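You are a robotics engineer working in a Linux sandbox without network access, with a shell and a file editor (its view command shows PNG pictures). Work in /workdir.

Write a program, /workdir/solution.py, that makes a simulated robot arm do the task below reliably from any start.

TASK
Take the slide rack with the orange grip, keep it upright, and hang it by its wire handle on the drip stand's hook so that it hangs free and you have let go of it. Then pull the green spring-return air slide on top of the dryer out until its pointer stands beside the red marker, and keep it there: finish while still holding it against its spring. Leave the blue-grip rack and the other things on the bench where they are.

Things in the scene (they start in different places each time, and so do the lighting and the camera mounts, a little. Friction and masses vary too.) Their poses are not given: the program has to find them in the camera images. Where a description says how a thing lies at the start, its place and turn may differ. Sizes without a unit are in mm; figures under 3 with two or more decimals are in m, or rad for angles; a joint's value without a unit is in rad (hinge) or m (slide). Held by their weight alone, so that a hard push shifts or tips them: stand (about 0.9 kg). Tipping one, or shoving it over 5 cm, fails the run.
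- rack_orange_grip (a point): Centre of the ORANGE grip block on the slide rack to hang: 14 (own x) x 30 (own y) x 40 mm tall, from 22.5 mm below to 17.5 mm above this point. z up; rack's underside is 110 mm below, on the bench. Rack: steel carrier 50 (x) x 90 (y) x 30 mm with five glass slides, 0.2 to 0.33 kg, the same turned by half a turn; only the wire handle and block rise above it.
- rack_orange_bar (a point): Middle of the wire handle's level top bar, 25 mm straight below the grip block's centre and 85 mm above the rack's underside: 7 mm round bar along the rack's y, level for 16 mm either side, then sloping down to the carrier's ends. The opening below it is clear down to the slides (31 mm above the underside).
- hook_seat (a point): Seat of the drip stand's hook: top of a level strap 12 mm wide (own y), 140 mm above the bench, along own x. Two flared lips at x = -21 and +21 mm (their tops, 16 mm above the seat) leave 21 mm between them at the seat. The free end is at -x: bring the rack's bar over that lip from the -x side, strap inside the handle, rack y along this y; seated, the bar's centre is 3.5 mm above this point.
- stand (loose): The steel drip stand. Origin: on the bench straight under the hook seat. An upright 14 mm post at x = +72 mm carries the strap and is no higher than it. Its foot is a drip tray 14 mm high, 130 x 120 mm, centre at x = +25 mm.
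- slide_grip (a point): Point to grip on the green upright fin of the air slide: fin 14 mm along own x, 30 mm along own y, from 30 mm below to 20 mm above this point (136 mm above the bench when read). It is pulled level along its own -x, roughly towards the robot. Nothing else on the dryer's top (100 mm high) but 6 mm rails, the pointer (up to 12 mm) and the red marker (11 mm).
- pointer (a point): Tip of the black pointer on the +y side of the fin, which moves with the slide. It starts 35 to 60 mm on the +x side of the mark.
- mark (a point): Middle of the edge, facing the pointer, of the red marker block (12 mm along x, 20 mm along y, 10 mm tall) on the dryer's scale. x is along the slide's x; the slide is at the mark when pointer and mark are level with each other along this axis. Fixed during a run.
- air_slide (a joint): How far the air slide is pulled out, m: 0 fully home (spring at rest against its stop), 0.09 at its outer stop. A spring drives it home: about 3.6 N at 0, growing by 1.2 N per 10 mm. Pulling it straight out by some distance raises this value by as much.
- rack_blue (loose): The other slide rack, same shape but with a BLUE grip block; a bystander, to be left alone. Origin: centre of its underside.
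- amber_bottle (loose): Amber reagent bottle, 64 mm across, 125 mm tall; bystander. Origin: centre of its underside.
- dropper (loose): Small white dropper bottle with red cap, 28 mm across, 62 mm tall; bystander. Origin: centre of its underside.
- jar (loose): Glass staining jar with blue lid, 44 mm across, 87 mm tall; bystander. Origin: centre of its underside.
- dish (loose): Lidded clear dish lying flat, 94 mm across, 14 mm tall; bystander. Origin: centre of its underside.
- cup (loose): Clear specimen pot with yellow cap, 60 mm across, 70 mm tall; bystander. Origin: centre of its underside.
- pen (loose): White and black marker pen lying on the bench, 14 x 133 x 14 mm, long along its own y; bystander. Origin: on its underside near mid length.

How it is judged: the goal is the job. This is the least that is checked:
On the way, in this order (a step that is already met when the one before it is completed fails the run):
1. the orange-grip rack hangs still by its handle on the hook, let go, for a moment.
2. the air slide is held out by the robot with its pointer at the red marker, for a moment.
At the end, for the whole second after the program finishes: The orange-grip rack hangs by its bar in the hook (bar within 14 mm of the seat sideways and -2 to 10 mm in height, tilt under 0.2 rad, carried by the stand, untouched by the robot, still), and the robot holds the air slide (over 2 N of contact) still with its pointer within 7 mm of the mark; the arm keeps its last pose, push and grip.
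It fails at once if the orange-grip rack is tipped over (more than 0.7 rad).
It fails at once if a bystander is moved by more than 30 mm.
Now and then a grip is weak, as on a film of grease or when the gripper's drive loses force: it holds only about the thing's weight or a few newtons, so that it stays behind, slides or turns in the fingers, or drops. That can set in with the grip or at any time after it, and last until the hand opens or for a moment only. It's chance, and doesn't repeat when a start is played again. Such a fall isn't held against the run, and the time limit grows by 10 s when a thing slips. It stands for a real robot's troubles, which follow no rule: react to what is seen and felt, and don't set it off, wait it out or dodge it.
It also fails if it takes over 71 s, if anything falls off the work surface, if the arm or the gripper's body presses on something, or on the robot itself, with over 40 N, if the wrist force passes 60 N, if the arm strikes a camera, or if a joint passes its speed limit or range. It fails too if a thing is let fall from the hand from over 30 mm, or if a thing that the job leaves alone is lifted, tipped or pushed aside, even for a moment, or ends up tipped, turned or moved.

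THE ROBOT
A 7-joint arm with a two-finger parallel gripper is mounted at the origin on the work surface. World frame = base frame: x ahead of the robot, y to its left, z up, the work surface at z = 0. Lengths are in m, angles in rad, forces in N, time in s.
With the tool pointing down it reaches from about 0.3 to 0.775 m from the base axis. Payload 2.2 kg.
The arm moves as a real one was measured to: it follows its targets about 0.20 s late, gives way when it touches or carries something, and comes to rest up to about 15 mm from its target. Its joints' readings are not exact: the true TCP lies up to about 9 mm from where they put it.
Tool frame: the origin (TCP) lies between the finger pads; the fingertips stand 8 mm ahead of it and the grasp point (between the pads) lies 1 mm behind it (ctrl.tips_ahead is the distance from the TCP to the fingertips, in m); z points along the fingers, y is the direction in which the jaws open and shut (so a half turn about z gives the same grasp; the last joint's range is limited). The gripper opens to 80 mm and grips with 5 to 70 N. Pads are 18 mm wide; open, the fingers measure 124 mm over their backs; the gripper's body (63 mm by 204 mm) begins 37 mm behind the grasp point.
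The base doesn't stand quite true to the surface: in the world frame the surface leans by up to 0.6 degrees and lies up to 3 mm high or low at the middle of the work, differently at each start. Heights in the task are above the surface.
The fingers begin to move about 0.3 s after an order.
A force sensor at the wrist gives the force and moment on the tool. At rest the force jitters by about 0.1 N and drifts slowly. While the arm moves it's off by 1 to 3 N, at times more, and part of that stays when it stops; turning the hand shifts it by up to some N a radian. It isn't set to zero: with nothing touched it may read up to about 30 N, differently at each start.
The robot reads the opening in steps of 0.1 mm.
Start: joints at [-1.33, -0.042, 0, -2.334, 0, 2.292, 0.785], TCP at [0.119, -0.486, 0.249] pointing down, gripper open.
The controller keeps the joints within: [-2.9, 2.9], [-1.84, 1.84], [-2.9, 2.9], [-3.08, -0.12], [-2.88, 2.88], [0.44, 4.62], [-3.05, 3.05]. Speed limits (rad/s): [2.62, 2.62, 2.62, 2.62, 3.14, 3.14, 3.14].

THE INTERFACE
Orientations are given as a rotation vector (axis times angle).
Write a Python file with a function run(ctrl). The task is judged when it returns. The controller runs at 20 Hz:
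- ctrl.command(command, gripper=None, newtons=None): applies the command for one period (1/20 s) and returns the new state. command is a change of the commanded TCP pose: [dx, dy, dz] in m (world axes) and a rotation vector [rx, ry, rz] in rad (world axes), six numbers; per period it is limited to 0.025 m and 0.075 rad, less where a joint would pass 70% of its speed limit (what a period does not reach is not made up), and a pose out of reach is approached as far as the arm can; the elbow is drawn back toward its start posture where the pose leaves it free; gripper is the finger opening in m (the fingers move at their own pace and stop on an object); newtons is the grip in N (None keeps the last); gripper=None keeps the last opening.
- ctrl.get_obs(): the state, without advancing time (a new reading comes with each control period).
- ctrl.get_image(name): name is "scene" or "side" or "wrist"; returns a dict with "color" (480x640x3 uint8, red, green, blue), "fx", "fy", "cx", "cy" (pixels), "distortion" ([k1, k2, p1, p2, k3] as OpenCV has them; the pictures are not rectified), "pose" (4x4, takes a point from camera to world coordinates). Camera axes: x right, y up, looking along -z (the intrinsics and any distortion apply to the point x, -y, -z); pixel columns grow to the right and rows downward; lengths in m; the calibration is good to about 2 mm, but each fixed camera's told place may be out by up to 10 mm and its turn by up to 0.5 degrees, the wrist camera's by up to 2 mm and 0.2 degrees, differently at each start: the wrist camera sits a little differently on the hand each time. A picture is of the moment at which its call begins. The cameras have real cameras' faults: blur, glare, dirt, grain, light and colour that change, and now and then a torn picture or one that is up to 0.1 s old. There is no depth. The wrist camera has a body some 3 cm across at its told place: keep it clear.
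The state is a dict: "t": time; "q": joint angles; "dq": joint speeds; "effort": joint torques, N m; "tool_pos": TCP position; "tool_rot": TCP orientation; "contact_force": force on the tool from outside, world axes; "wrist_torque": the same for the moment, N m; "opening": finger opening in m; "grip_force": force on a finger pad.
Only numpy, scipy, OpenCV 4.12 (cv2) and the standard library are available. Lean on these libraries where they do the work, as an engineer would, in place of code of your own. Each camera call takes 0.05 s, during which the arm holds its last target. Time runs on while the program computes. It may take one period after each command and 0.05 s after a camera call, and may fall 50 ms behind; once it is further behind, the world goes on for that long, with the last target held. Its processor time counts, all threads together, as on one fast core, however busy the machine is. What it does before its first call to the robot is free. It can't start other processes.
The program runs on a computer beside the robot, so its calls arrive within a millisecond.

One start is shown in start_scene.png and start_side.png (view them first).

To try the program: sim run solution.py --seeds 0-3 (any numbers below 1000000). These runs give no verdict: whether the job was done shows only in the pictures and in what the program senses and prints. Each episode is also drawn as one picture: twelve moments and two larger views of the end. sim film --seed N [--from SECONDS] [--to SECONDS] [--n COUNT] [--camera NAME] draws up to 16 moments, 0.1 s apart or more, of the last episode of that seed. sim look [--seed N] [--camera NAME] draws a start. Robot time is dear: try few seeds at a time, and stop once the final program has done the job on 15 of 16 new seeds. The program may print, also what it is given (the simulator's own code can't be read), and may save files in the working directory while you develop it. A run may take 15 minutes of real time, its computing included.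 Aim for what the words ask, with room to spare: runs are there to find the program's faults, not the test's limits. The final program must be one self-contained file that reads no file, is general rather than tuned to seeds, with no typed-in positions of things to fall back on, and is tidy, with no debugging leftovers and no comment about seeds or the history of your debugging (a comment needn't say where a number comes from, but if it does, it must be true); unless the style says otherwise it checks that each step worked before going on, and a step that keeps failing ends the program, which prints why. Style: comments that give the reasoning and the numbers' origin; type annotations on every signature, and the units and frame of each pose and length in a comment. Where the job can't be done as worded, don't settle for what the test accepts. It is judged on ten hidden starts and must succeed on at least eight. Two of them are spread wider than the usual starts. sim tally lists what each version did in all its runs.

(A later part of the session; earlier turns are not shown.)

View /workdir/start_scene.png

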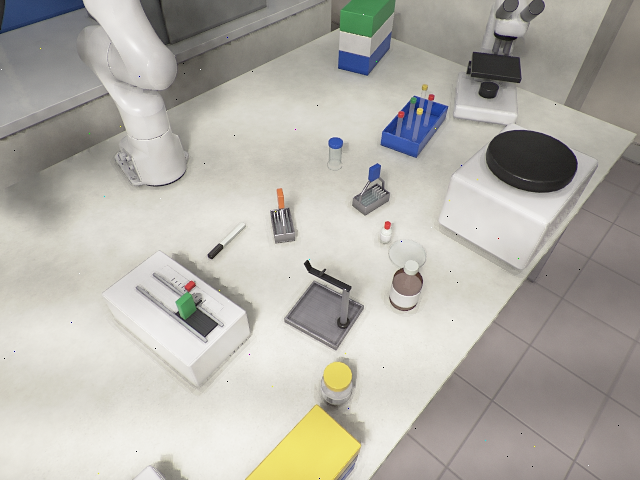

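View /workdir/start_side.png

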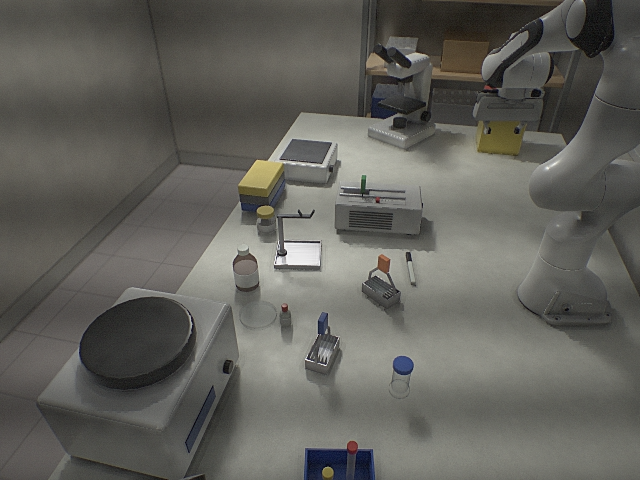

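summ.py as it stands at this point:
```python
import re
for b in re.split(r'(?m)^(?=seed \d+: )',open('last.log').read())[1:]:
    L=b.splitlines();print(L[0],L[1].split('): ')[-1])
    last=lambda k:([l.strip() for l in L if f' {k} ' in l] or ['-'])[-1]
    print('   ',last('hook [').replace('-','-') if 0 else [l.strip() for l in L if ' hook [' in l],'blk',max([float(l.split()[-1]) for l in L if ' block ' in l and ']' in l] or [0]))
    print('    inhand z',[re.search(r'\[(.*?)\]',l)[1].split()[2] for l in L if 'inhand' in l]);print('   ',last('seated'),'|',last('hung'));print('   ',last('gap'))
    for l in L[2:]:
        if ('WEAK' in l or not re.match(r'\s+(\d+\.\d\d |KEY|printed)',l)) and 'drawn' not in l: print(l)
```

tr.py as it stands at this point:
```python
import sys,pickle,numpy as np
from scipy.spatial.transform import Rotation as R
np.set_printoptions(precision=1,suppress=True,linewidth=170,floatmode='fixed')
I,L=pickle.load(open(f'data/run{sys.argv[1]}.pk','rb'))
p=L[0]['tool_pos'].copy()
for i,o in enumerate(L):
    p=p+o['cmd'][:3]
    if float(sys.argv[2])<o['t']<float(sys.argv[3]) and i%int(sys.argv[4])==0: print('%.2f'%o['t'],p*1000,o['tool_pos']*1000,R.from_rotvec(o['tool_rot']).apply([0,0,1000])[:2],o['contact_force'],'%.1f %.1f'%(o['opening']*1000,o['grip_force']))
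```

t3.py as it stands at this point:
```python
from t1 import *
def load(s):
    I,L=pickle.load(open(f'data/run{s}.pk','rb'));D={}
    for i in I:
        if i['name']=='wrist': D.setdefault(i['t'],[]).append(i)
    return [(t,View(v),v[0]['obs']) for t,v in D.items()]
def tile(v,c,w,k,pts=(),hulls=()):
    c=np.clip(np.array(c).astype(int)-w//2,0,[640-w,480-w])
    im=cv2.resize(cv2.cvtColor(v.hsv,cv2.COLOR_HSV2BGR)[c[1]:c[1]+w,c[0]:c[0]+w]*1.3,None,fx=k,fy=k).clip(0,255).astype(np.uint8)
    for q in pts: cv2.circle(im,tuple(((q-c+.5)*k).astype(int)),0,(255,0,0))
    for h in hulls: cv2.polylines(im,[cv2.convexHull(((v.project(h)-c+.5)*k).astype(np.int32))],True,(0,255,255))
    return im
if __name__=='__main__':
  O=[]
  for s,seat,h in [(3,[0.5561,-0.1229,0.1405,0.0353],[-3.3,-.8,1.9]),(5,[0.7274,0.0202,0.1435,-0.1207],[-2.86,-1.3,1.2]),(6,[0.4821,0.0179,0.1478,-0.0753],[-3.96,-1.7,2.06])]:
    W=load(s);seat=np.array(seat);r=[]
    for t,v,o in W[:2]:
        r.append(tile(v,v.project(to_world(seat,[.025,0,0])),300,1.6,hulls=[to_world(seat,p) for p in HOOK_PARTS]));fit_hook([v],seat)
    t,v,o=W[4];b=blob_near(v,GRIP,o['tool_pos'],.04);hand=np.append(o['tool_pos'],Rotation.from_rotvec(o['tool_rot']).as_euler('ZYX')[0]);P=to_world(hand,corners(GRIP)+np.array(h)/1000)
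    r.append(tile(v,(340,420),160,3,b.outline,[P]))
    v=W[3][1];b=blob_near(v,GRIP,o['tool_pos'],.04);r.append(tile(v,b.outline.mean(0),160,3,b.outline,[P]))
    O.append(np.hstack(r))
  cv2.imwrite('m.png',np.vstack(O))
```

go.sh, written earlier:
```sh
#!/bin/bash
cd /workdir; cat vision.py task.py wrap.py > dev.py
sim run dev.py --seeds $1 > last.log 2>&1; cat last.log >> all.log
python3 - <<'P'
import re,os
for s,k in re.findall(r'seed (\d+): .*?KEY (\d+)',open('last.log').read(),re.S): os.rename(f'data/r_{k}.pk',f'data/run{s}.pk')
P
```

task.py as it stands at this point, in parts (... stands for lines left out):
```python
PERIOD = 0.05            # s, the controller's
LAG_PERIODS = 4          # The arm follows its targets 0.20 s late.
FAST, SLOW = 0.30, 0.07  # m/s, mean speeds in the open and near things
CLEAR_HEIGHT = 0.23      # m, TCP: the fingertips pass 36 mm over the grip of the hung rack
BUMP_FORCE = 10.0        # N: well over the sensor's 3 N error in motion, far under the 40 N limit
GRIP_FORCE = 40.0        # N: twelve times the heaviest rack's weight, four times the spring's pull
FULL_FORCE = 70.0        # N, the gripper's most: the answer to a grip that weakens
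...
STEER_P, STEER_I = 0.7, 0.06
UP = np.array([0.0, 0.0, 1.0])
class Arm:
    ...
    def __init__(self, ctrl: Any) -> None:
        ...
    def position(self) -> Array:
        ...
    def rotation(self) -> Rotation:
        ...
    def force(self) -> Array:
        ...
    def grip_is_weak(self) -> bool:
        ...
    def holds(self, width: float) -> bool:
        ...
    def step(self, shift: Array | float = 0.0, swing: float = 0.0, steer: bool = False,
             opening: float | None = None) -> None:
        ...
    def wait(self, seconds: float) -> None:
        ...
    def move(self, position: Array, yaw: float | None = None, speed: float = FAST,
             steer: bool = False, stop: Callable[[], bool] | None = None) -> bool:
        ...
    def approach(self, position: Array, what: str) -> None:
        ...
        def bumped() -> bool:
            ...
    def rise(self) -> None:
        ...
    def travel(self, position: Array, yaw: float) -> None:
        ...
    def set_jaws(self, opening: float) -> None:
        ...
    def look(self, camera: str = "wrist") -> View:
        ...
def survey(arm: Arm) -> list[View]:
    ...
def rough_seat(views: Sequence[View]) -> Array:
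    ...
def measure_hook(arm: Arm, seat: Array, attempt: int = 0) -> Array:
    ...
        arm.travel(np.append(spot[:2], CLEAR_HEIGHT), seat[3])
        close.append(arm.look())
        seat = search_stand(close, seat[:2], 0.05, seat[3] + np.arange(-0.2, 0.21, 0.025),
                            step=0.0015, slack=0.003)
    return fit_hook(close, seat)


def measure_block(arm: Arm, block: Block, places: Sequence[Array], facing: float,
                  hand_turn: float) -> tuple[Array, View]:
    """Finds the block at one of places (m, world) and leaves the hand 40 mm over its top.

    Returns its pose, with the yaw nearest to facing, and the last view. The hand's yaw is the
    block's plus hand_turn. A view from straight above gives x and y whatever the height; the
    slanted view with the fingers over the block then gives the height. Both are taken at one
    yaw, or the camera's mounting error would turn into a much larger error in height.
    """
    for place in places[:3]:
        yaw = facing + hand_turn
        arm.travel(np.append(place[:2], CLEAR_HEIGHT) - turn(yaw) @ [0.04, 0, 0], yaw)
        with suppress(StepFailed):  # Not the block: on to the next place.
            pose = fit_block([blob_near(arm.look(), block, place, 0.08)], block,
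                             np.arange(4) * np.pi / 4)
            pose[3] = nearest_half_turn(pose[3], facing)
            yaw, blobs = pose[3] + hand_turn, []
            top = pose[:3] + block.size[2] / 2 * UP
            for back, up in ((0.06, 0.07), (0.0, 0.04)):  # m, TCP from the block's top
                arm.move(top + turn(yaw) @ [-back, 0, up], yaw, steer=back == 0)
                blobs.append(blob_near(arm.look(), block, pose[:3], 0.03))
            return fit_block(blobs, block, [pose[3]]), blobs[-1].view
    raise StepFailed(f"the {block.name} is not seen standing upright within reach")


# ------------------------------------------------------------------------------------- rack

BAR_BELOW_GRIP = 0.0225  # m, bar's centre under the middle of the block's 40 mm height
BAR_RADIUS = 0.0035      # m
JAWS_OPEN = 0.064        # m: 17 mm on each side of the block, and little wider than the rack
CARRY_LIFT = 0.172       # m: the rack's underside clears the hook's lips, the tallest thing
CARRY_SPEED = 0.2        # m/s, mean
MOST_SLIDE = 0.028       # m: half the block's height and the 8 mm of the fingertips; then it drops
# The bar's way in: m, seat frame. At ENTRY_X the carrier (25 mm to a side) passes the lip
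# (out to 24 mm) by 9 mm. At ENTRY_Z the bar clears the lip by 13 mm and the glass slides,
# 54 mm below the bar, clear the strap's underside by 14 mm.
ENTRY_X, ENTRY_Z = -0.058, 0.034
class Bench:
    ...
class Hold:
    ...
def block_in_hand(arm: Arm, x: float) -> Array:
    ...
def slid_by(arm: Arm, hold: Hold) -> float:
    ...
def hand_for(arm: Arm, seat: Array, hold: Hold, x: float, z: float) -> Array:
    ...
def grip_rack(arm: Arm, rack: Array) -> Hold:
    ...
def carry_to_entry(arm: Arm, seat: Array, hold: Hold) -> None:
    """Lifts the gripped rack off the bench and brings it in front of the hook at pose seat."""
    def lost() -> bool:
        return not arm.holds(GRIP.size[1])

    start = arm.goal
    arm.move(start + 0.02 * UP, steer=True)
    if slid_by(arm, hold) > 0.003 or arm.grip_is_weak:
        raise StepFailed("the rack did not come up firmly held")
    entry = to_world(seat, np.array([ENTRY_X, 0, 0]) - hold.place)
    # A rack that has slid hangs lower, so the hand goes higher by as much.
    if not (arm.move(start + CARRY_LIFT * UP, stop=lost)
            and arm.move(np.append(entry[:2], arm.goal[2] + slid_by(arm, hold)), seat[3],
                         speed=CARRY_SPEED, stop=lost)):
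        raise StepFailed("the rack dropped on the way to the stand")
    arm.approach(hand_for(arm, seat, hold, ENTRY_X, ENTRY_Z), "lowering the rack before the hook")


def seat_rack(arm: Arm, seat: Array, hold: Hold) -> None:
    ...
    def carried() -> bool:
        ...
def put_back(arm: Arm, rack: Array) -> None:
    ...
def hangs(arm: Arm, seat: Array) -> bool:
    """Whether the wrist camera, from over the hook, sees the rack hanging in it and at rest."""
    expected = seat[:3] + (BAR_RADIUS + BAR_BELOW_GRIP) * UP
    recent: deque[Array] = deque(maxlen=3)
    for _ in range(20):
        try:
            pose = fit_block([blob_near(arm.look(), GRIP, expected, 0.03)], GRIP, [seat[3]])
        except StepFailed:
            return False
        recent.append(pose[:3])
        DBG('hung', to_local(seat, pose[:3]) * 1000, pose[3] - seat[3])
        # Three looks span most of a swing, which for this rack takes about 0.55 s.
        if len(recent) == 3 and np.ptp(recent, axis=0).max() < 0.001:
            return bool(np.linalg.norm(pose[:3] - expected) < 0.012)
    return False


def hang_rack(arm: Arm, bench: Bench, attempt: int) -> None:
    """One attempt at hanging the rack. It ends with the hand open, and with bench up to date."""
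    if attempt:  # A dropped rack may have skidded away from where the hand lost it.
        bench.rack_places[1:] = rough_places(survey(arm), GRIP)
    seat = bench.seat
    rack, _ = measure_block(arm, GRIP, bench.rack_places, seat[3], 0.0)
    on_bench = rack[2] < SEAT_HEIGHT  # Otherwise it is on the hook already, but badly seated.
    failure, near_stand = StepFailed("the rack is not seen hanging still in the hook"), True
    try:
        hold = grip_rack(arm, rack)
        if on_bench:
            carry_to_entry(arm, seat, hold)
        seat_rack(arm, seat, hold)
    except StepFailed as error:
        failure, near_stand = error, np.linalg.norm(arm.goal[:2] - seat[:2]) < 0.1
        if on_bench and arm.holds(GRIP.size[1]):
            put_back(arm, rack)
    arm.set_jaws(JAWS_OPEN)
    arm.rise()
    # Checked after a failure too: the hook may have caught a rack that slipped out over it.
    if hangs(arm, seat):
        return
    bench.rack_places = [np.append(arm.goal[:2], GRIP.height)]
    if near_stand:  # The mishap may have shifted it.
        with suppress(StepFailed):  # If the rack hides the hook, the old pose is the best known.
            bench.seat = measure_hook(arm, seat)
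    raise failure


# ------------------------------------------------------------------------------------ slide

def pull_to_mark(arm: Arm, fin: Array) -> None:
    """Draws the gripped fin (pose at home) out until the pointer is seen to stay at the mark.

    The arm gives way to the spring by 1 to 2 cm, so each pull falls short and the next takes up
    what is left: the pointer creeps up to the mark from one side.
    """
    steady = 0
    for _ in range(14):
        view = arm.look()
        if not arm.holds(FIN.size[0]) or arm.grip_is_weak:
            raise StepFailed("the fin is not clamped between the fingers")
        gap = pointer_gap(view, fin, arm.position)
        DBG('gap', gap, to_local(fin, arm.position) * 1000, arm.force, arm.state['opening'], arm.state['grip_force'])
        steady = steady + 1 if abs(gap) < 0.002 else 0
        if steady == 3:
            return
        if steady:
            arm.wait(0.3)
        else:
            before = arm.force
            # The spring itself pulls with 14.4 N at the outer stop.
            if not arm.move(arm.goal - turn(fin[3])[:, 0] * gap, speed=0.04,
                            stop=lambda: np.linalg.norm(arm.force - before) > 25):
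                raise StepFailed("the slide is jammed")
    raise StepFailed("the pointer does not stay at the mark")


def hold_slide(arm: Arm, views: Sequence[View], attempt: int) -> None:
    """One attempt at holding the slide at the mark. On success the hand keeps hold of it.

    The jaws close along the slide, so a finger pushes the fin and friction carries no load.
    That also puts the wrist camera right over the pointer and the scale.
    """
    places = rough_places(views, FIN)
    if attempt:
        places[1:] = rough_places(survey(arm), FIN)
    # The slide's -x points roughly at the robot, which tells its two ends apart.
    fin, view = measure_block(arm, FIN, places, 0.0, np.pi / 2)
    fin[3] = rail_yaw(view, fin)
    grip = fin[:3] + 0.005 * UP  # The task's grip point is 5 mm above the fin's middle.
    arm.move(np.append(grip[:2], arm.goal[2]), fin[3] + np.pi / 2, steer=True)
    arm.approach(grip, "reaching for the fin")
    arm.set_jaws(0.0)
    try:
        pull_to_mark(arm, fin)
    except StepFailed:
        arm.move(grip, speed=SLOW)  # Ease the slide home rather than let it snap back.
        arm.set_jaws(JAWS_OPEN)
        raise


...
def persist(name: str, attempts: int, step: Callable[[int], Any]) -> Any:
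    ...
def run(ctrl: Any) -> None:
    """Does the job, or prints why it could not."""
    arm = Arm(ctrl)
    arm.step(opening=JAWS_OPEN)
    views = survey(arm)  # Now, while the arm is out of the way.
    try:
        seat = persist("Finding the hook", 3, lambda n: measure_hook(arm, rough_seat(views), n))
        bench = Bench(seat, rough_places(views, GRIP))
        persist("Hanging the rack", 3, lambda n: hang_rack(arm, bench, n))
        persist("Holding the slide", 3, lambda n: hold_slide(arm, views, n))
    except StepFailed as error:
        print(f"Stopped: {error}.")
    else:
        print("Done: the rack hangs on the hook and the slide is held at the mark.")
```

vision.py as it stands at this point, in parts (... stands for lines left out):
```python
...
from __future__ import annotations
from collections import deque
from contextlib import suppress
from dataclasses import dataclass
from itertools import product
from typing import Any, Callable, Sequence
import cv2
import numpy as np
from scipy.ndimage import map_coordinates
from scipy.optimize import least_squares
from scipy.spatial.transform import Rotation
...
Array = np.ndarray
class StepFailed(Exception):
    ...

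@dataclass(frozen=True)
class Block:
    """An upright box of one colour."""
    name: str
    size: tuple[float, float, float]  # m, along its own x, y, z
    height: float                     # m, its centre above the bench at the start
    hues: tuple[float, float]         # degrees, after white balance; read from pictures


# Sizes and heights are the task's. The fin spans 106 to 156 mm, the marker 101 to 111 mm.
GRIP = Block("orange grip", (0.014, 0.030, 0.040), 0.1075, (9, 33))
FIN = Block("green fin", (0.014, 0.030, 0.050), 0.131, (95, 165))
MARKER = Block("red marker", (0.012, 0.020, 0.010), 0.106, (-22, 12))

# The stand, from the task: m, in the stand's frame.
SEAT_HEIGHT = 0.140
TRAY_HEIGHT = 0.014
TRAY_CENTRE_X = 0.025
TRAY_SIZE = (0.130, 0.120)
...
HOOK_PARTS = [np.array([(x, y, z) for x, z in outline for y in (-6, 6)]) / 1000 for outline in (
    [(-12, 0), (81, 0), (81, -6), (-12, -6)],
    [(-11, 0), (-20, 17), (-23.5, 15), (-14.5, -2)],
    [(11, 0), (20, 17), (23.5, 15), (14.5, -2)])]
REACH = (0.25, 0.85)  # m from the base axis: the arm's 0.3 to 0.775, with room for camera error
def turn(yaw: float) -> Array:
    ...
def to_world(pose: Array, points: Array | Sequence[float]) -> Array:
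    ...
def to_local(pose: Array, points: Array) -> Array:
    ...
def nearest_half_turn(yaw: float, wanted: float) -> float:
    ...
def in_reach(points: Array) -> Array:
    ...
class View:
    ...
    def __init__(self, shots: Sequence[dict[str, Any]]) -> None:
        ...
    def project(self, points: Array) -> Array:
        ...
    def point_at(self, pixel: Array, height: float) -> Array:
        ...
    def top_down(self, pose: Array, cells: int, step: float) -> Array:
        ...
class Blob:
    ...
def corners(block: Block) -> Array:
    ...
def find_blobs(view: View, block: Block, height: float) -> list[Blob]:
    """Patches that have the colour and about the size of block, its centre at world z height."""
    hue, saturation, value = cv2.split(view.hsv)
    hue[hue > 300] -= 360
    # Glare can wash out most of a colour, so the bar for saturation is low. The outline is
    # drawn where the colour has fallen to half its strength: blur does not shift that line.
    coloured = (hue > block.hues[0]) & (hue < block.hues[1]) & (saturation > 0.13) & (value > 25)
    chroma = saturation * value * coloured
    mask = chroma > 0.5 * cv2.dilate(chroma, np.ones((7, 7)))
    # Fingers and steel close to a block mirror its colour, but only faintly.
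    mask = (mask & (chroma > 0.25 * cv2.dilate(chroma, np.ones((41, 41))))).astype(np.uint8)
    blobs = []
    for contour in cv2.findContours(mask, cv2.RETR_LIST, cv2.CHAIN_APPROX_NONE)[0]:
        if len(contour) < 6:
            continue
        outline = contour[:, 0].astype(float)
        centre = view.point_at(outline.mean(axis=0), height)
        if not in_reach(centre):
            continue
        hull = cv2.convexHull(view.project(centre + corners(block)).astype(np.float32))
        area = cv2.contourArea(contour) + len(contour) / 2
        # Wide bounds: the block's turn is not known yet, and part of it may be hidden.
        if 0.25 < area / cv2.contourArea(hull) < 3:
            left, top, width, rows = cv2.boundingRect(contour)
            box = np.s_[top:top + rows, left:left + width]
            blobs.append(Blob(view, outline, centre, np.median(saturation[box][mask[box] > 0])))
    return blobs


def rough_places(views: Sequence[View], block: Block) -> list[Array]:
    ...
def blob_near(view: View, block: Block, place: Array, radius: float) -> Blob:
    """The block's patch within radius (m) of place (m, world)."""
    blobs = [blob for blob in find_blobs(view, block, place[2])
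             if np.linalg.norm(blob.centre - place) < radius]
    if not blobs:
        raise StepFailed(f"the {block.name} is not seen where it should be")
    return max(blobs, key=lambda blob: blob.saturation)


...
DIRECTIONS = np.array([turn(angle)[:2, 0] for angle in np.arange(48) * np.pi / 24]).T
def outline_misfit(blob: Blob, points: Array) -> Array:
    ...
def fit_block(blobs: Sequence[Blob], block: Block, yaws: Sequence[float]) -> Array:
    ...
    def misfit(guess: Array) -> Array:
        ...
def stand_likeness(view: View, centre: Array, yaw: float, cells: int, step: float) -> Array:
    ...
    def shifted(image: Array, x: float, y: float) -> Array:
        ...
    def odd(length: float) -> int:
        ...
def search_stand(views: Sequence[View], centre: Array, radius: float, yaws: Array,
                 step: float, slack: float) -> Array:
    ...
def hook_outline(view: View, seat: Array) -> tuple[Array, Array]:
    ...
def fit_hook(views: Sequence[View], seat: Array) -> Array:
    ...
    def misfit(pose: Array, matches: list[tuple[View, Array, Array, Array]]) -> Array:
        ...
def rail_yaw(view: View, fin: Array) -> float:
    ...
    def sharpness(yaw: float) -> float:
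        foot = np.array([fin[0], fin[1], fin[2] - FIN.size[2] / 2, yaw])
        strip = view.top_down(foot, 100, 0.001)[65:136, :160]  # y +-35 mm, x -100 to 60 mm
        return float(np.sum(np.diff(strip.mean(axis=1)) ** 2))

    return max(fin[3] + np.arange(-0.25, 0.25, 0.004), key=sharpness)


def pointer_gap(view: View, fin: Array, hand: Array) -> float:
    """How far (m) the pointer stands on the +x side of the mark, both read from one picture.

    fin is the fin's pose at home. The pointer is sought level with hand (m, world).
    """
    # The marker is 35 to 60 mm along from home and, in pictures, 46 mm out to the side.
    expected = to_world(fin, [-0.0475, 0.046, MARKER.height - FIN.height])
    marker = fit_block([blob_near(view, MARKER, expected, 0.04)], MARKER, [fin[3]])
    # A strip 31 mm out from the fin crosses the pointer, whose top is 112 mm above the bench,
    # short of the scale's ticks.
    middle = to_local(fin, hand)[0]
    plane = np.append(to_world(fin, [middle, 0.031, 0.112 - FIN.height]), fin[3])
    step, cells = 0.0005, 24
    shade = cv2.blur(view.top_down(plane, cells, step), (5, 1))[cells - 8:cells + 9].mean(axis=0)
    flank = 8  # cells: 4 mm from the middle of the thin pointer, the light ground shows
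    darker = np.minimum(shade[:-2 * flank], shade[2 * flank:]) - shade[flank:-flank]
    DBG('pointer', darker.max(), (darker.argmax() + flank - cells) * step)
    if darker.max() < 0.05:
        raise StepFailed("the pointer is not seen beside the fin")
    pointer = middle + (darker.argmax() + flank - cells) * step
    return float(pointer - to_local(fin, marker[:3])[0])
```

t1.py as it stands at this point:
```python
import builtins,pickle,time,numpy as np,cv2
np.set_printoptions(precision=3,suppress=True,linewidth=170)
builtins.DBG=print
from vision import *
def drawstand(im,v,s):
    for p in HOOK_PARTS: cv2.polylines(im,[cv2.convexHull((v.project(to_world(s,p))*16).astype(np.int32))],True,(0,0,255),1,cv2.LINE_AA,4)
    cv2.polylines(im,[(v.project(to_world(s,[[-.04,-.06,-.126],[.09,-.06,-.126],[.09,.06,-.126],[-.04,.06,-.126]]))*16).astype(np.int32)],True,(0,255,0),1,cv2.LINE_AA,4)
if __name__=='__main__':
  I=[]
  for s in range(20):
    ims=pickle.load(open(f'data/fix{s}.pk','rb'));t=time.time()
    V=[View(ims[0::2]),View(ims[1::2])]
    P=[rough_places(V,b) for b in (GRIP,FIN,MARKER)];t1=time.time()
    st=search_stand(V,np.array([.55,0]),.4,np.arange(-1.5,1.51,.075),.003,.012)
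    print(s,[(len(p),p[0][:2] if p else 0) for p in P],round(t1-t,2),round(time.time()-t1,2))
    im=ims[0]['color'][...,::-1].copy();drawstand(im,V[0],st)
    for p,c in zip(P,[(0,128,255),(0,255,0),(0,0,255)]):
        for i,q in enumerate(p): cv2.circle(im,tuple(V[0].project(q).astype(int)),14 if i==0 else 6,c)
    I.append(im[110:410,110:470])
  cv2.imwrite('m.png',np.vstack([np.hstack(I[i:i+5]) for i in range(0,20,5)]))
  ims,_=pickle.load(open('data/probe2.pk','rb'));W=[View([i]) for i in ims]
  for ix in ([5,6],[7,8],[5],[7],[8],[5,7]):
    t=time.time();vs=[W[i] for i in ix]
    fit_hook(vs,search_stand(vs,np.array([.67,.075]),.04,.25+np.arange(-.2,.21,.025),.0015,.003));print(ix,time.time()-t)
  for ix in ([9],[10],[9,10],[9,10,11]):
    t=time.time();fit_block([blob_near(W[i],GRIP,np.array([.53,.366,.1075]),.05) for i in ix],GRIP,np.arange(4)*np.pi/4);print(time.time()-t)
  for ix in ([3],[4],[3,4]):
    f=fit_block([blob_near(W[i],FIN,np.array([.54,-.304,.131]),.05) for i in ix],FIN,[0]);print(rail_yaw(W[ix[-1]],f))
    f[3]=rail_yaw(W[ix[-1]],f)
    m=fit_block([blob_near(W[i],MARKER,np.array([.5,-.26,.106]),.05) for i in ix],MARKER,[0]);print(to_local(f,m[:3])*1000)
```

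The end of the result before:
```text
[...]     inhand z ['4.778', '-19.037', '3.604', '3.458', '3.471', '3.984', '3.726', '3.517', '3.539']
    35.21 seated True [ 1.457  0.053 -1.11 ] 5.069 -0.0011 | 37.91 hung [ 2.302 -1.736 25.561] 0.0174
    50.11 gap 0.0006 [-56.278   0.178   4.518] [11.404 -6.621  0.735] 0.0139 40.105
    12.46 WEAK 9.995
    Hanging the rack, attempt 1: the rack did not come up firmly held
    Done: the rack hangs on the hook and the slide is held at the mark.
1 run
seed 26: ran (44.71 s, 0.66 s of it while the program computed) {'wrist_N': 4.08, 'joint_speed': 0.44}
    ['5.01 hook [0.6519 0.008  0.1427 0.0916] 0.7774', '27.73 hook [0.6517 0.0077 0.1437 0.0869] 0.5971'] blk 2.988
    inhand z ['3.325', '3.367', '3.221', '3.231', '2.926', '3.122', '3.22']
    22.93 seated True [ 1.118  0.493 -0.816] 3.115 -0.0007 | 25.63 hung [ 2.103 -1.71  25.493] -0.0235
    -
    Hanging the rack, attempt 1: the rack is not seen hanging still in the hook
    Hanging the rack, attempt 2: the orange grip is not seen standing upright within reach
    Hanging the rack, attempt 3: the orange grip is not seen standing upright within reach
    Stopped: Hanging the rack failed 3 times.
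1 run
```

```bash
cd /workdir; python3 - <<'E'
def rep(a,b):
    global s
    assert a in s,a
    s=s.replace(a,b)
s=open('task.py').read()
rep('''    bench.rack_places = [np.append(arm.goal[:2], GRIP.height)]
''','''    over_hook = np.linalg.norm(arm.goal[:2] - seat[:2]) < 0.025
    height = seat[2] + BAR_RADIUS + BAR_BELOW_GRIP if over_hook else GRIP.height
    bench.rack_places = [np.append(arm.goal[:2], height)]
''')
open('task.py','w').write(s)
E
./go.sh 26 fault3.py; python3 summ.py; ./go.sh 25 fault2.py; python3 summ.py
```

```text
seed 26: ran (62.84 s, 0.69 s of it while the program computed) {'wrist_N': 4.09, 'joint_speed': 0.57}
    ['5.03 hook [0.6519 0.008  0.1428 0.092 ] 0.7628', '27.80 hook [0.6518 0.0071 0.1437 0.097 ] 0.6227'] blk 7.776
    inhand z ['3.453', '3.471', '3.405', '3.117', '3.239', '3.401', '3.003', '2.395', '2.221', '-11.135', '-11.139']
    38.29 seated True [ 0.47  -0.037 -3.072] 5.257 -0.0031 | 40.69 hung [-0.07  -1.294 25.354] -0.0155
    -
    Hanging the rack, attempt 1: the rack is not seen hanging still in the hook
    34.79 WEAK 23.13
    Holding the slide, attempt 1: the green fin is not seen standing upright within reach
    Holding the slide, attempt 2: the green fin is not seen standing upright within reach
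    Holding the slide, attempt 3: the green fin is not seen standing upright within reach
    Stopped: Holding the slide failed 3 times.
1 run
seed 25: ran (51.54 s, 0.59 s of it while the program computed) {'wrist_N': 10.69, 'joint_speed': 0.51}
    ['4.76 hook [ 0.5806 -0.1453  0.1449 -0.0798] 0.7875'] blk 1.389
    inhand z ['4.422', '4.73', '3.384', '3.227', '3.415', '3.735', '3.557', '3.204', '3.288']
    35.19 seated True [ 1.481  0.113 -1.134] 5.152 -0.001 | 37.89 hung [ 2.387 -1.595 25.586] 0.019
    50.09 gap 0.0007 [-56.349   0.258   4.477] [11.319 -6.212  0.628] 0.0139 40.088
    12.44 WEAK 9.975
    Hanging the rack, attempt 1: the rack did not come up firmly held
    Done: the rack hangs on the hook and the slide is held at the mark.
1 run
```

```bash
cd /workdir; grep -A200 '^seed 26: ran (62' all.log | grep 'green fin' | head; python3 tr.py 26 34.6 37 3; cat > t4.py <<'E'
from t3 import *
O=[]
for t,v,o in load(26):
    if 41<t<50:
        B=find_blobs(v,FIN,.131);print(t,[(b.centre,b.saturation,len(b.outline)) for b in B])
        c=B[0].outline.mean(0) if B else (320,200)
        O.append(np.vstack([tile(v,(320,240),480,1),tile(v,c,160,3,np.vstack([b.outline for b in B]) if B else [])]))
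cv2.imwrite('m.png',np.hstack(O[:4]))
E
python3 t4.py
```

View /workdir/m.png

```text
    43.04 block green fin [ 0.595 -0.315  0.13   2.894  2.348] 1.168
    Holding the slide, attempt 1: the green fin is not seen standing upright within reach
    47.24 block green fin [ 0.595 -0.315  0.131  2.921  2.003] 1.052
    51.04 block green fin [ 0.596 -0.317  0.131 -0.327  4.056] 1.452
    Holding the slide, attempt 2: the green fin is not seen standing upright within reach
    55.24 block green fin [ 0.595 -0.315  0.13   2.912  2.685] 1.485
    57.59 block green fin [ 0.595 -0.313  0.132 -0.231  2.316] 7.74
    59.04 block green fin [ 0.595 -0.315  0.13  -0.23   2.71 ] 1.486
    61.39 block green fin [ 0.595 -0.314  0.131 -0.229  2.956] 7.776
    Holding the slide, attempt 3: the green fin is not seen standing upright within reach
34.64 [654.7   5.9 170.8] [653.9   6.4 167.8] [-3.7 -1.4] [ 5.4 -2.7 -4.9] 29.7 39.9
34.79 [654.7   5.9 170.8] [653.9   6.4 167.8] [-3.7 -1.4] [ 5.7 -3.4 -5.2] 29.8 23.1
35.24 [653.9   5.7 173.6] [653.9   6.4 167.8] [-3.7 -1.4] [ 5.4 -3.0 -5.3] 29.8 22.0
35.39 [653.0   6.2 186.6] [653.9   6.4 168.0] [-3.4 -1.4] [ 5.4 -3.1 -7.4] 29.8 22.0
35.54 [651.2   6.9 203.5] [654.8   6.5 171.8] [ 2.3 -1.2] [ 5.6 -3.5 -7.6] 29.8 22.0
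35.69 [649.1   7.4 211.3] [654.8   6.7 184.1] [ 7.7 -0.9] [ 6.0 -3.4 -7.9] 29.6 70.0
35.84 [649.5   7.4 209.9] [652.8   7.3 197.5] [ 6.0 -0.2] [ 5.3 -2.6 -6.5] 29.6 70.0
35.99 [649.8   7.3 207.9] [652.3   7.6 202.3] [6.8 0.0] [ 5.6 -2.7 -7.2] 29.6 70.0
36.29 [650.3   7.1 201.7] [652.0   7.6 202.0] [5.5 0.0] [ 5.7 -2.8 -7.9] 29.6 70.0
36.44 [650.6   7.1 196.7] [651.0   7.6 199.8] [ 1.6 -0.1] [ 5.0 -2.5 -7.8] 29.6 70.0
36.59 [651.9   7.1 196.1] [649.6   7.6 194.8] [-6.6 -0.2] [ 5.3 -3.0 -8.3] 29.6 70.0
36.74 [652.8   7.1 196.4] [649.0   7.6 192.0] [-10.7  -0.3] [ 5.1 -2.7 -7.7] 29.6 70.0
36.89 [653.2   7.1 196.3] [649.6   7.6 191.9] [-8.4 -0.2] [ 5.4 -2.7 -7.6] 29.6 70.0
43.0417 [(array([ 0.596, -0.318,  0.131]), np.float32(0.28012747), 207)]
44.0417 [(array([ 0.596, -0.315,  0.131]), np.float32(0.34696427), 214)]
45.3417 []
47.2417 [(array([ 0.595, -0.316,  0.131]), np.float32(0.25900894), 223)]
48.2417 [(array([ 0.596, -0.315,  0.131]), np.float32(0.34850842), 209)]
49.5917 []
```

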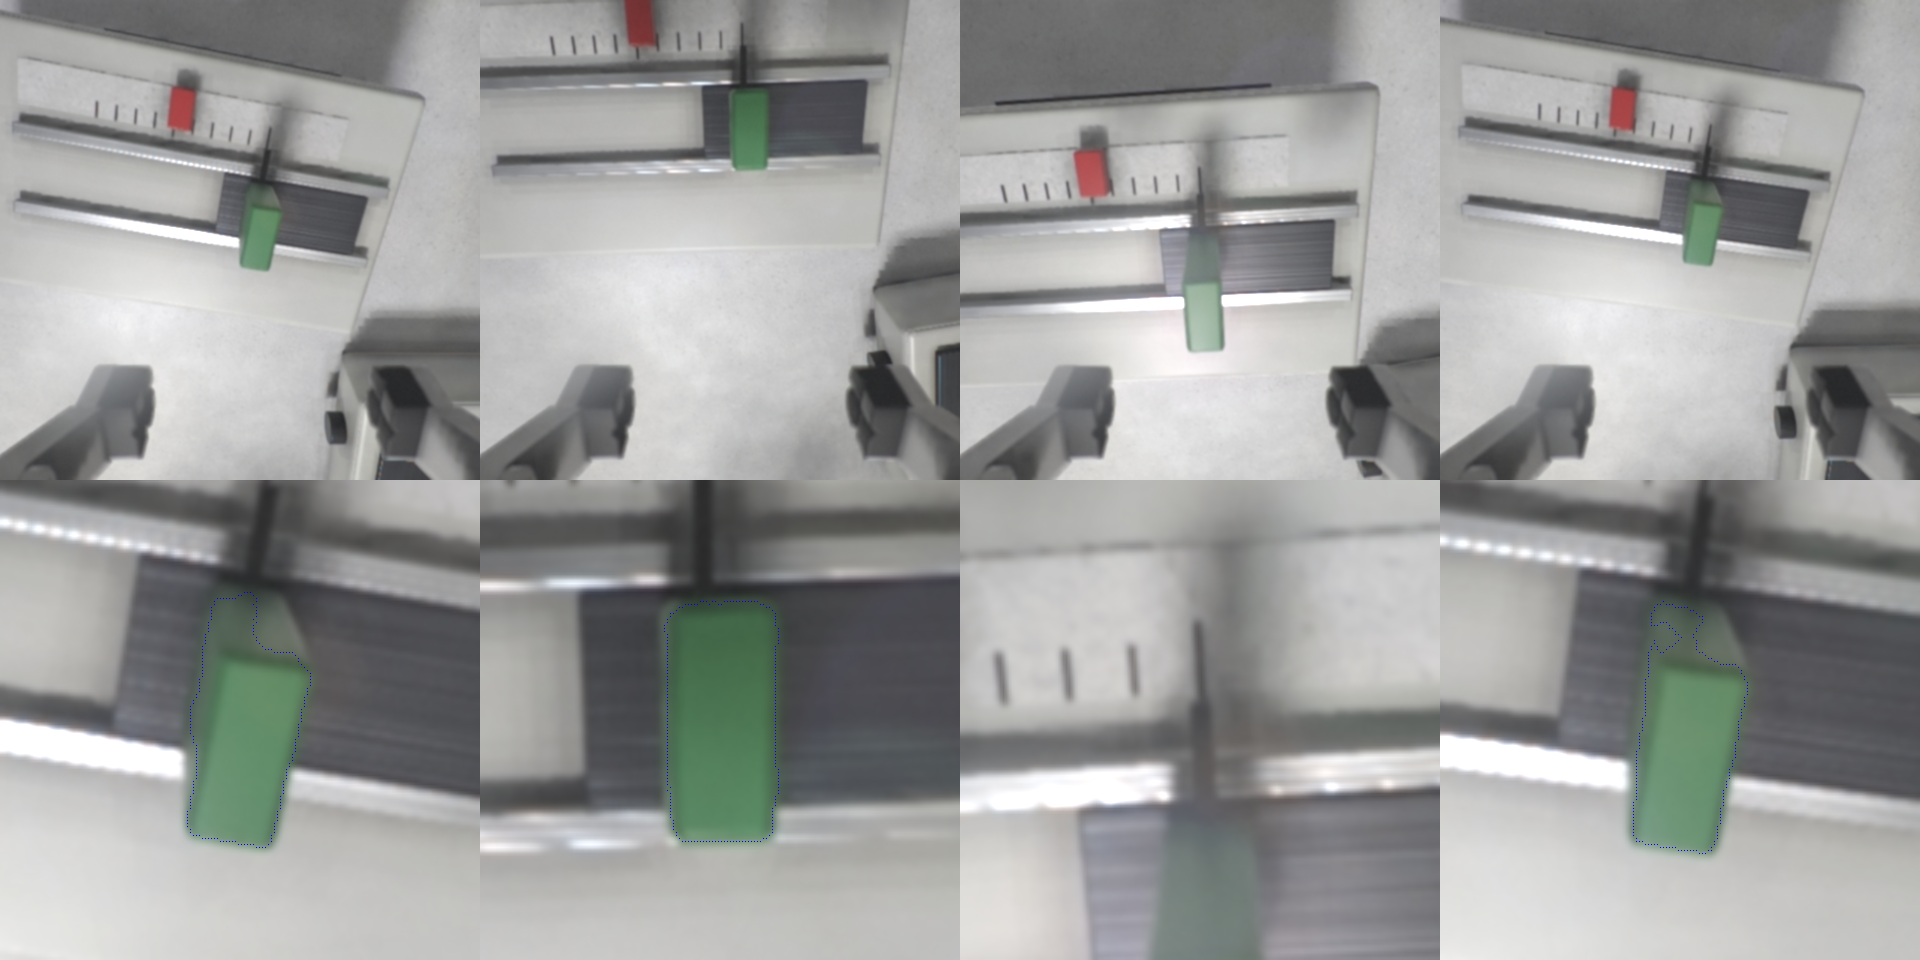

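```bash
cd /workdir; python3 - <<'E'
def rep(a,b):
    global s
    assert a in s,a
    s=s.replace(a,b)
s=open('vision.py').read()
rep('''read from pictures
''','''read from pictures
    palest: float                     # least saturation that counts as its colour
''')
rep("101 to 111 mm.\n","101 to 111 mm.\n# Glare can wash out most of a colour. Green may be palest, as nothing near it looks alike.\n")
rep("(9, 33))","(9, 33), 0.13)");rep("(95, 165))","(90, 170), 0.07)");rep("(-22, 12))","(-22, 12), 0.13)")
rep('''    # Glare can wash out most of a colour, so the bar for saturation is low. The outline is
    # drawn where the colour has fallen to half its strength: blur does not shift that line.
    coloured = (hue > block.hues[0]) & (hue < block.hues[1]) & (saturation > 0.13) & (value > 25)
    chroma = saturation * value * coloured
''','''    coloured = (hue > block.hues[0]) & (hue < block.hues[1]) & (saturation > block.palest)
    chroma = saturation * value * (coloured & (value > 25))  # In the dark, hue is only grain.
    # The outline is drawn where the colour has fallen to half: blur does not shift that line.
''')
rep("    return max(blobs, key=lambda blob: blob.saturation)","    return max(blobs, key=lambda blob: blob.saturation * len(blob.outline))")
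i=s.index("def pointer_gap")
s=s[:i]+'''def mark_x(view: View, fin: Array) -> float:
    """Where the mark is along the slide: m, x in the frame of fin, the fin's pose at home."""
    # The marker is 35 to 60 mm along from home and, in pictures, 46 mm out to the side.
    expected = to_world(fin, [-0.0475, 0.046, MARKER.height - FIN.height])
    marker = fit_block([blob_near(view, MARKER, expected, 0.04)], MARKER, [fin[3]])
    return float(to_local(fin, marker[:3])[0])


def pointer_x(view: View, fin: Array, hand: Array) -> float:
    """Where the pointer is along the slide (as mark_x), the fin being clamped at hand (m, world).

    The pointer lies in the fin's middle plane, and so within about 2 mm of the hand. That is
    where it is sought, and what is returned should glare hide it.
    """
    middle = to_local(fin, hand)[0]
    # A strip 31 mm out from the fin crosses the pointer, whose top is 112 mm above the bench,
    # short of the scale's ticks.
    plane = np.append(to_world(fin, [middle, 0.031, 0.112 - FIN.height]), fin[3])
    step, cells = 0.0005, 18
    shade = cv2.blur(view.top_down(plane, cells, step), (5, 1))[cells - 8:cells + 9].mean(axis=0)
    flank = 8  # cells: 4 mm from the middle of the thin pointer, the light ground shows
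    darker = np.minimum(shade[:-2 * flank], shade[2 * flank:]) - shade[flank:-flank]
    DBG('pointer', darker.max(), (darker.argmax() + flank - cells) * step)
    if darker.max() < 0.05:  # In clear pictures it is 0.3 to 0.6.
        return float(middle)
    return float(middle + (darker.argmax() + flank - cells) * step)
'''
open('vision.py','w').write(s)

s=open('task.py').read()
i=s.index("def measure_block");j=s.index("# ------------------------------------------------------------------------------------- rack")
s=s[:i]+'''# Places to view a block from: m, TCP from the block's top, in level axes at the hand's yaw. The
# first has the camera straight above it and the second the fingers. The other two stand in for
# a view spoilt by glare or dirt. Any two are about 60 mm or more apart, which gives the height.
VIEWPOINTS = [(-0.06, 0, 0.07), (0, 0, 0.04), (-0.03, 0.05, 0.07), (-0.03, -0.05, 0.07)]


def measure_block(arm: Arm, block: Block, places: Sequence[Array], facing: float,
                  hand_turn: float, attempt: int) -> tuple[Array, list[View]]:
    """Finds the block at one of places (m, world) and leaves the hand above it.

    Returns its pose, with the yaw nearest to facing, and the two views that gave it. The hand's
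    yaw is the block's plus hand_turn. It is the same in both views, or the camera's mounting
    error would turn into a much larger error in height.
    """
    for place in places[:3]:
        yaw = facing + hand_turn
        aside = (0, 0.05, -0.05)[attempt % 3]  # m: a new attempt starts from a new place
        arm.travel(np.append(place[:2], CLEAR_HEIGHT) + turn(yaw) @ [-0.04, aside, 0], yaw)
        with suppress(StepFailed):  # Not the block: on to the next place.
            pose = fit_block([blob_near(arm.look(), block, place, 0.08)], block,
                             np.arange(4) * np.pi / 4)
            pose[3] = nearest_half_turn(pose[3], facing)
            over = np.append(pose[:3] + block.size[2] / 2 * UP, pose[3] + hand_turn)
            blobs = []
            for viewpoint in VIEWPOINTS:
                arm.move(to_world(over, viewpoint), over[3], steer=bool(blobs))
                with suppress(StepFailed):  # A spoilt view: on to the next viewpoint.
                    blob = blob_near(arm.look(), block, pose[:3], 0.03)
                    yaw = fit_block([blob], block, [pose[3]])[3]
                    blobs.append(blob)
                if len(blobs) == 2:
                    return fit_block(blobs, block, [yaw]), [blob.view for blob in blobs]
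    raise StepFailed(f"the {block.name} is not seen standing upright within reach")


'''+s[j:]
rep("seat[3], 0.0)\n","seat[3], 0.0, attempt)\n    if np.linalg.norm(rack[:3] - seat[:3] - HUNG_HEIGHT * UP) < 0.008:\n        return  # It does hang: the last attempt's check had a poor view of it.\n")
rep("0.0, np.pi / 2)","0.0, np.pi / 2, attempt)")
rep("(BAR_RADIUS + BAR_BELOW_GRIP) * UP","HUNG_HEIGHT * UP");rep("seat[2] + BAR_RADIUS + BAR_BELOW_GRIP","seat[2] + HUNG_HEIGHT")
rep("JAWS_OPEN = 0.064","HUNG_HEIGHT = BAR_RADIUS + BAR_BELOW_GRIP  # m, the block's middle above the seat once hung\nJAWS_OPEN = 0.064")
i=s.index("    def lost()");j=s.index("    arm.approach(hand_for(arm, seat, hold, ENTRY_X")
s=s[:i]+'''    def lost() -> bool:
        return not arm.holds(GRIP.size[1])

    # A rack that falls from high up or on the way tips over. While it is still over its own
    # place, a grip that shows any weakness is therefore given up and taken afresh.
    start = arm.goal
    for lift in (0.02, CARRY_LIFT):
        lifted = arm.move(start + lift * UP, steer=lift < CARRY_LIFT,
                          stop=lambda: lost() or arm.grip_is_weak)
        if not lifted or slid_by(arm, hold) > 0.003:
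            raise StepFailed("the rack did not come up firmly held")
    entry = to_world(seat, np.array([ENTRY_X, 0, 0]) - hold.place)
    if not arm.move(np.append(entry[:2], arm.goal[2]), seat[3], speed=CARRY_SPEED, stop=lost):
        raise StepFailed("the rack dropped on the way to the stand")
'''+s[j:]
rep("def pull_to_mark(arm: Arm, fin: Array) -> None:","def pull_to_mark(arm: Arm, fin: Array, views: Sequence[View]) -> float:")
rep('''from one side.
    """
    steady = 0
''','''from one side. Returns the gap left (m).
    views are earlier ones of the marker, for when glare hides it in the newest.
    """
    marks = []

    def note_mark(view: View) -> None:
        with suppress(StepFailed):
            marks.append(mark_x(view, fin))

    for view in views:
        note_mark(view)
    steady = 0
''')
rep("        gap = pointer_gap(view, fin, arm.position)\n",'''        note_mark(view)
        if not marks:
            raise StepFailed("the red marker is not seen beside the slide")
        gap = pointer_x(view, fin, arm.position) - marks[-1]
''')
rep("        if steady == 3:\n            return\n","        if steady == 3:  # One second at the mark.\n            return gap\n")
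rep('''views: Sequence[View], attempt: int) -> None:
    """One attempt at holding the slide at the mark. On success the hand keeps hold of it.''','''views: Sequence[View], attempt: int) -> float:
    """One attempt at pulling the slide to the mark. Returns the gap left (m), still holding it.''')
rep("fin, view = measure_block","fin, close = measure_block");rep("rail_yaw(view, fin)","rail_yaw(close[0], fin)")
rep("        pull_to_mark(arm, fin)","        return pull_to_mark(arm, fin, close)")
rep('persist("Hanging the rack", 3','persist("Hanging the rack", 4')
rep('persist("Holding','gap = persist("Holding')
rep('''print("Done: the rack hangs on the hook and the slide is held at the mark.")''','''print(f"Done: the rack hangs, and the slide is held {abs(gap) * 1000:.1f} mm from the mark.")''')
open('task.py','w').write(s)
E
sed -i 's/(GRIP,FIN,MARKER)\]/(GRIP,FIN)]/' t1.py; python3 t1.py | grep -E '^[0-9]+ ' | cut -c1-80; python3 t4.py
cat > t5.py <<'E'
from t3 import *
import glob
for s in [2,3,4,5,6,7,8,9,11,12,13,14,15,21,24,25,26]:
    r=[]
    for t,v,o in load(s):
        if o['tool_pos'][1]<-.22 and o['opening']>.05:
            R=[];builtins.DBG=lambda *a:R.append(a[-1])
            try:
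                p=np.append(o['tool_pos'][:2]+[0,.03],.131);f=fit_block([blob_near(v,FIN,p,.08)],FIN,[0]);r.append('%.1f/%.2f'%(R[0],rail_yaw(v,f)))
            except StepFailed: r.append('X')
    print(s,*r)
E
python3 t5.py
```

```text
0 [(3, array([0.333, 0.303])), (1, array([ 0.584, -0.243]))] 0.05 0.59
1 [(4, array([0.531, 0.366])), (1, array([ 0.543, -0.308]))] 0.04 0.6
2 [(5, array([0.546, 0.289])), (1, array([ 0.574, -0.275]))] 0.03 0.58
3 [(4, array([0.337, 0.261])), (1, array([ 0.52 , -0.322]))] 0.03 0.59
4 [(6, array([0.531, 0.281])), (1, array([ 0.566, -0.318]))] 0.03 0.63
5 [(1, array([0.551, 0.253])), (1, array([ 0.514, -0.319]))] 0.04 0.65
6 [(6, array([0.484, 0.372])), (1, array([ 0.611, -0.295]))] 0.04 0.65
7 [(2, array([0.431, 0.366])), (1, array([ 0.539, -0.25 ]))] 0.04 0.7
8 [(3, array([0.412, 0.103])), (1, array([ 0.603, -0.328]))] 0.04 0.63
9 [(2, array([0.429, 0.12 ])), (1, array([ 0.579, -0.227]))] 0.03 0.68
10 [(3, array([0.542, 0.336])), (1, array([ 0.562, -0.315]))] 0.03 0.65
11 [(4, array([0.596, 0.288])), (1, array([ 0.527, -0.274]))] 0.04 0.68
12 [(4, array([0.491, 0.186])), (1, array([ 0.55 , -0.339]))] 0.05 0.66
13 [(3, array([0.548, 0.383])), (1, array([ 0.514, -0.268]))] 0.04 0.65
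14 [(1, array([0.476, 0.353])), (1, array([ 0.575, -0.287]))] 0.05 0.71
15 [(3, array([0.439, 0.388])), (1, array([ 0.564, -0.33 ]))] 0.04 0.64
16 [(2, array([0.538, 0.225])), (1, array([ 0.584, -0.365]))] 0.03 0.67
17 [(2, array([0.444, 0.21 ])), (1, array([ 0.535, -0.317]))] 0.04 0.65
18 [(3, array([0.553, 0.275])), (1, array([ 0.608, -0.28 ]))] 0.03 0.67
19 [(4, array([0.425, 0.185])), (1, array([ 0.543, -0.275]))] 0.04 0.66
43.0417 [(array([ 0.596, -0.316,  0.131]), np.float32(0.27448273), 222)]
44.0417 [(array([ 0.596, -0.315,  0.131]), np.float32(0.34696177), 214)]
45.3417 [(array([ 0.592, -0.319,  0.131]), np.float32(0.10841368), 268)]
47.2417 [(array([ 0.596, -0.317,  0.131]), np.float32(0.25511298), 208)]
48.2417 [(array([ 0.596, -0.315,  0.131]), np.float32(0.34850726), 209)]
49.5917 [(array([ 0.593, -0.319,  0.131]), np.float32(0.1111014), 266)]
2 0.8/-0.24 0.8/-0.25
3 1.3/-0.19 0.9/-0.19
4 1.0/-0.18 0.6/-0.18
5 0.9/-0.24 0.9/-0.25
6 0.9/-0.10 0.7/-0.10
7 1.7/0.15 0.7/0.15
8 1.4/-0.08 0.7/-0.09
9 1.3/0.16 0.8/0.16
11 1.1/-0.20 1.0/-0.21
12 0.9/-0.21 0.9/-0.21
13 0.7/-0.26 0.7/-0.27
14 0.8/0.09 0.8/0.09
15 0.8/-0.10 1.0/-0.10
21 0.5/-0.21 0.9/-0.21 0.7/-0.21 0.6/-0.21 0.9/-0.21 0.8/-0.21
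24 1.3/-0.22 1.0/-0.22 0.9/-0.22
25 0.8/0.13 0.8/0.13 0.7/0.13
26 0.6/-0.19 1.1/-0.18 1.2/-0.19 0.8/-0.18 1.0/-0.18 1.3/-0.19 0.6/-0.18 1.0/-0.18 1.4/-0.19 0.7/-0.19 0.9/-0.18 1.4/-0.19 0.7/-0.18 1.0/-0.18 1.3/-0.19
```

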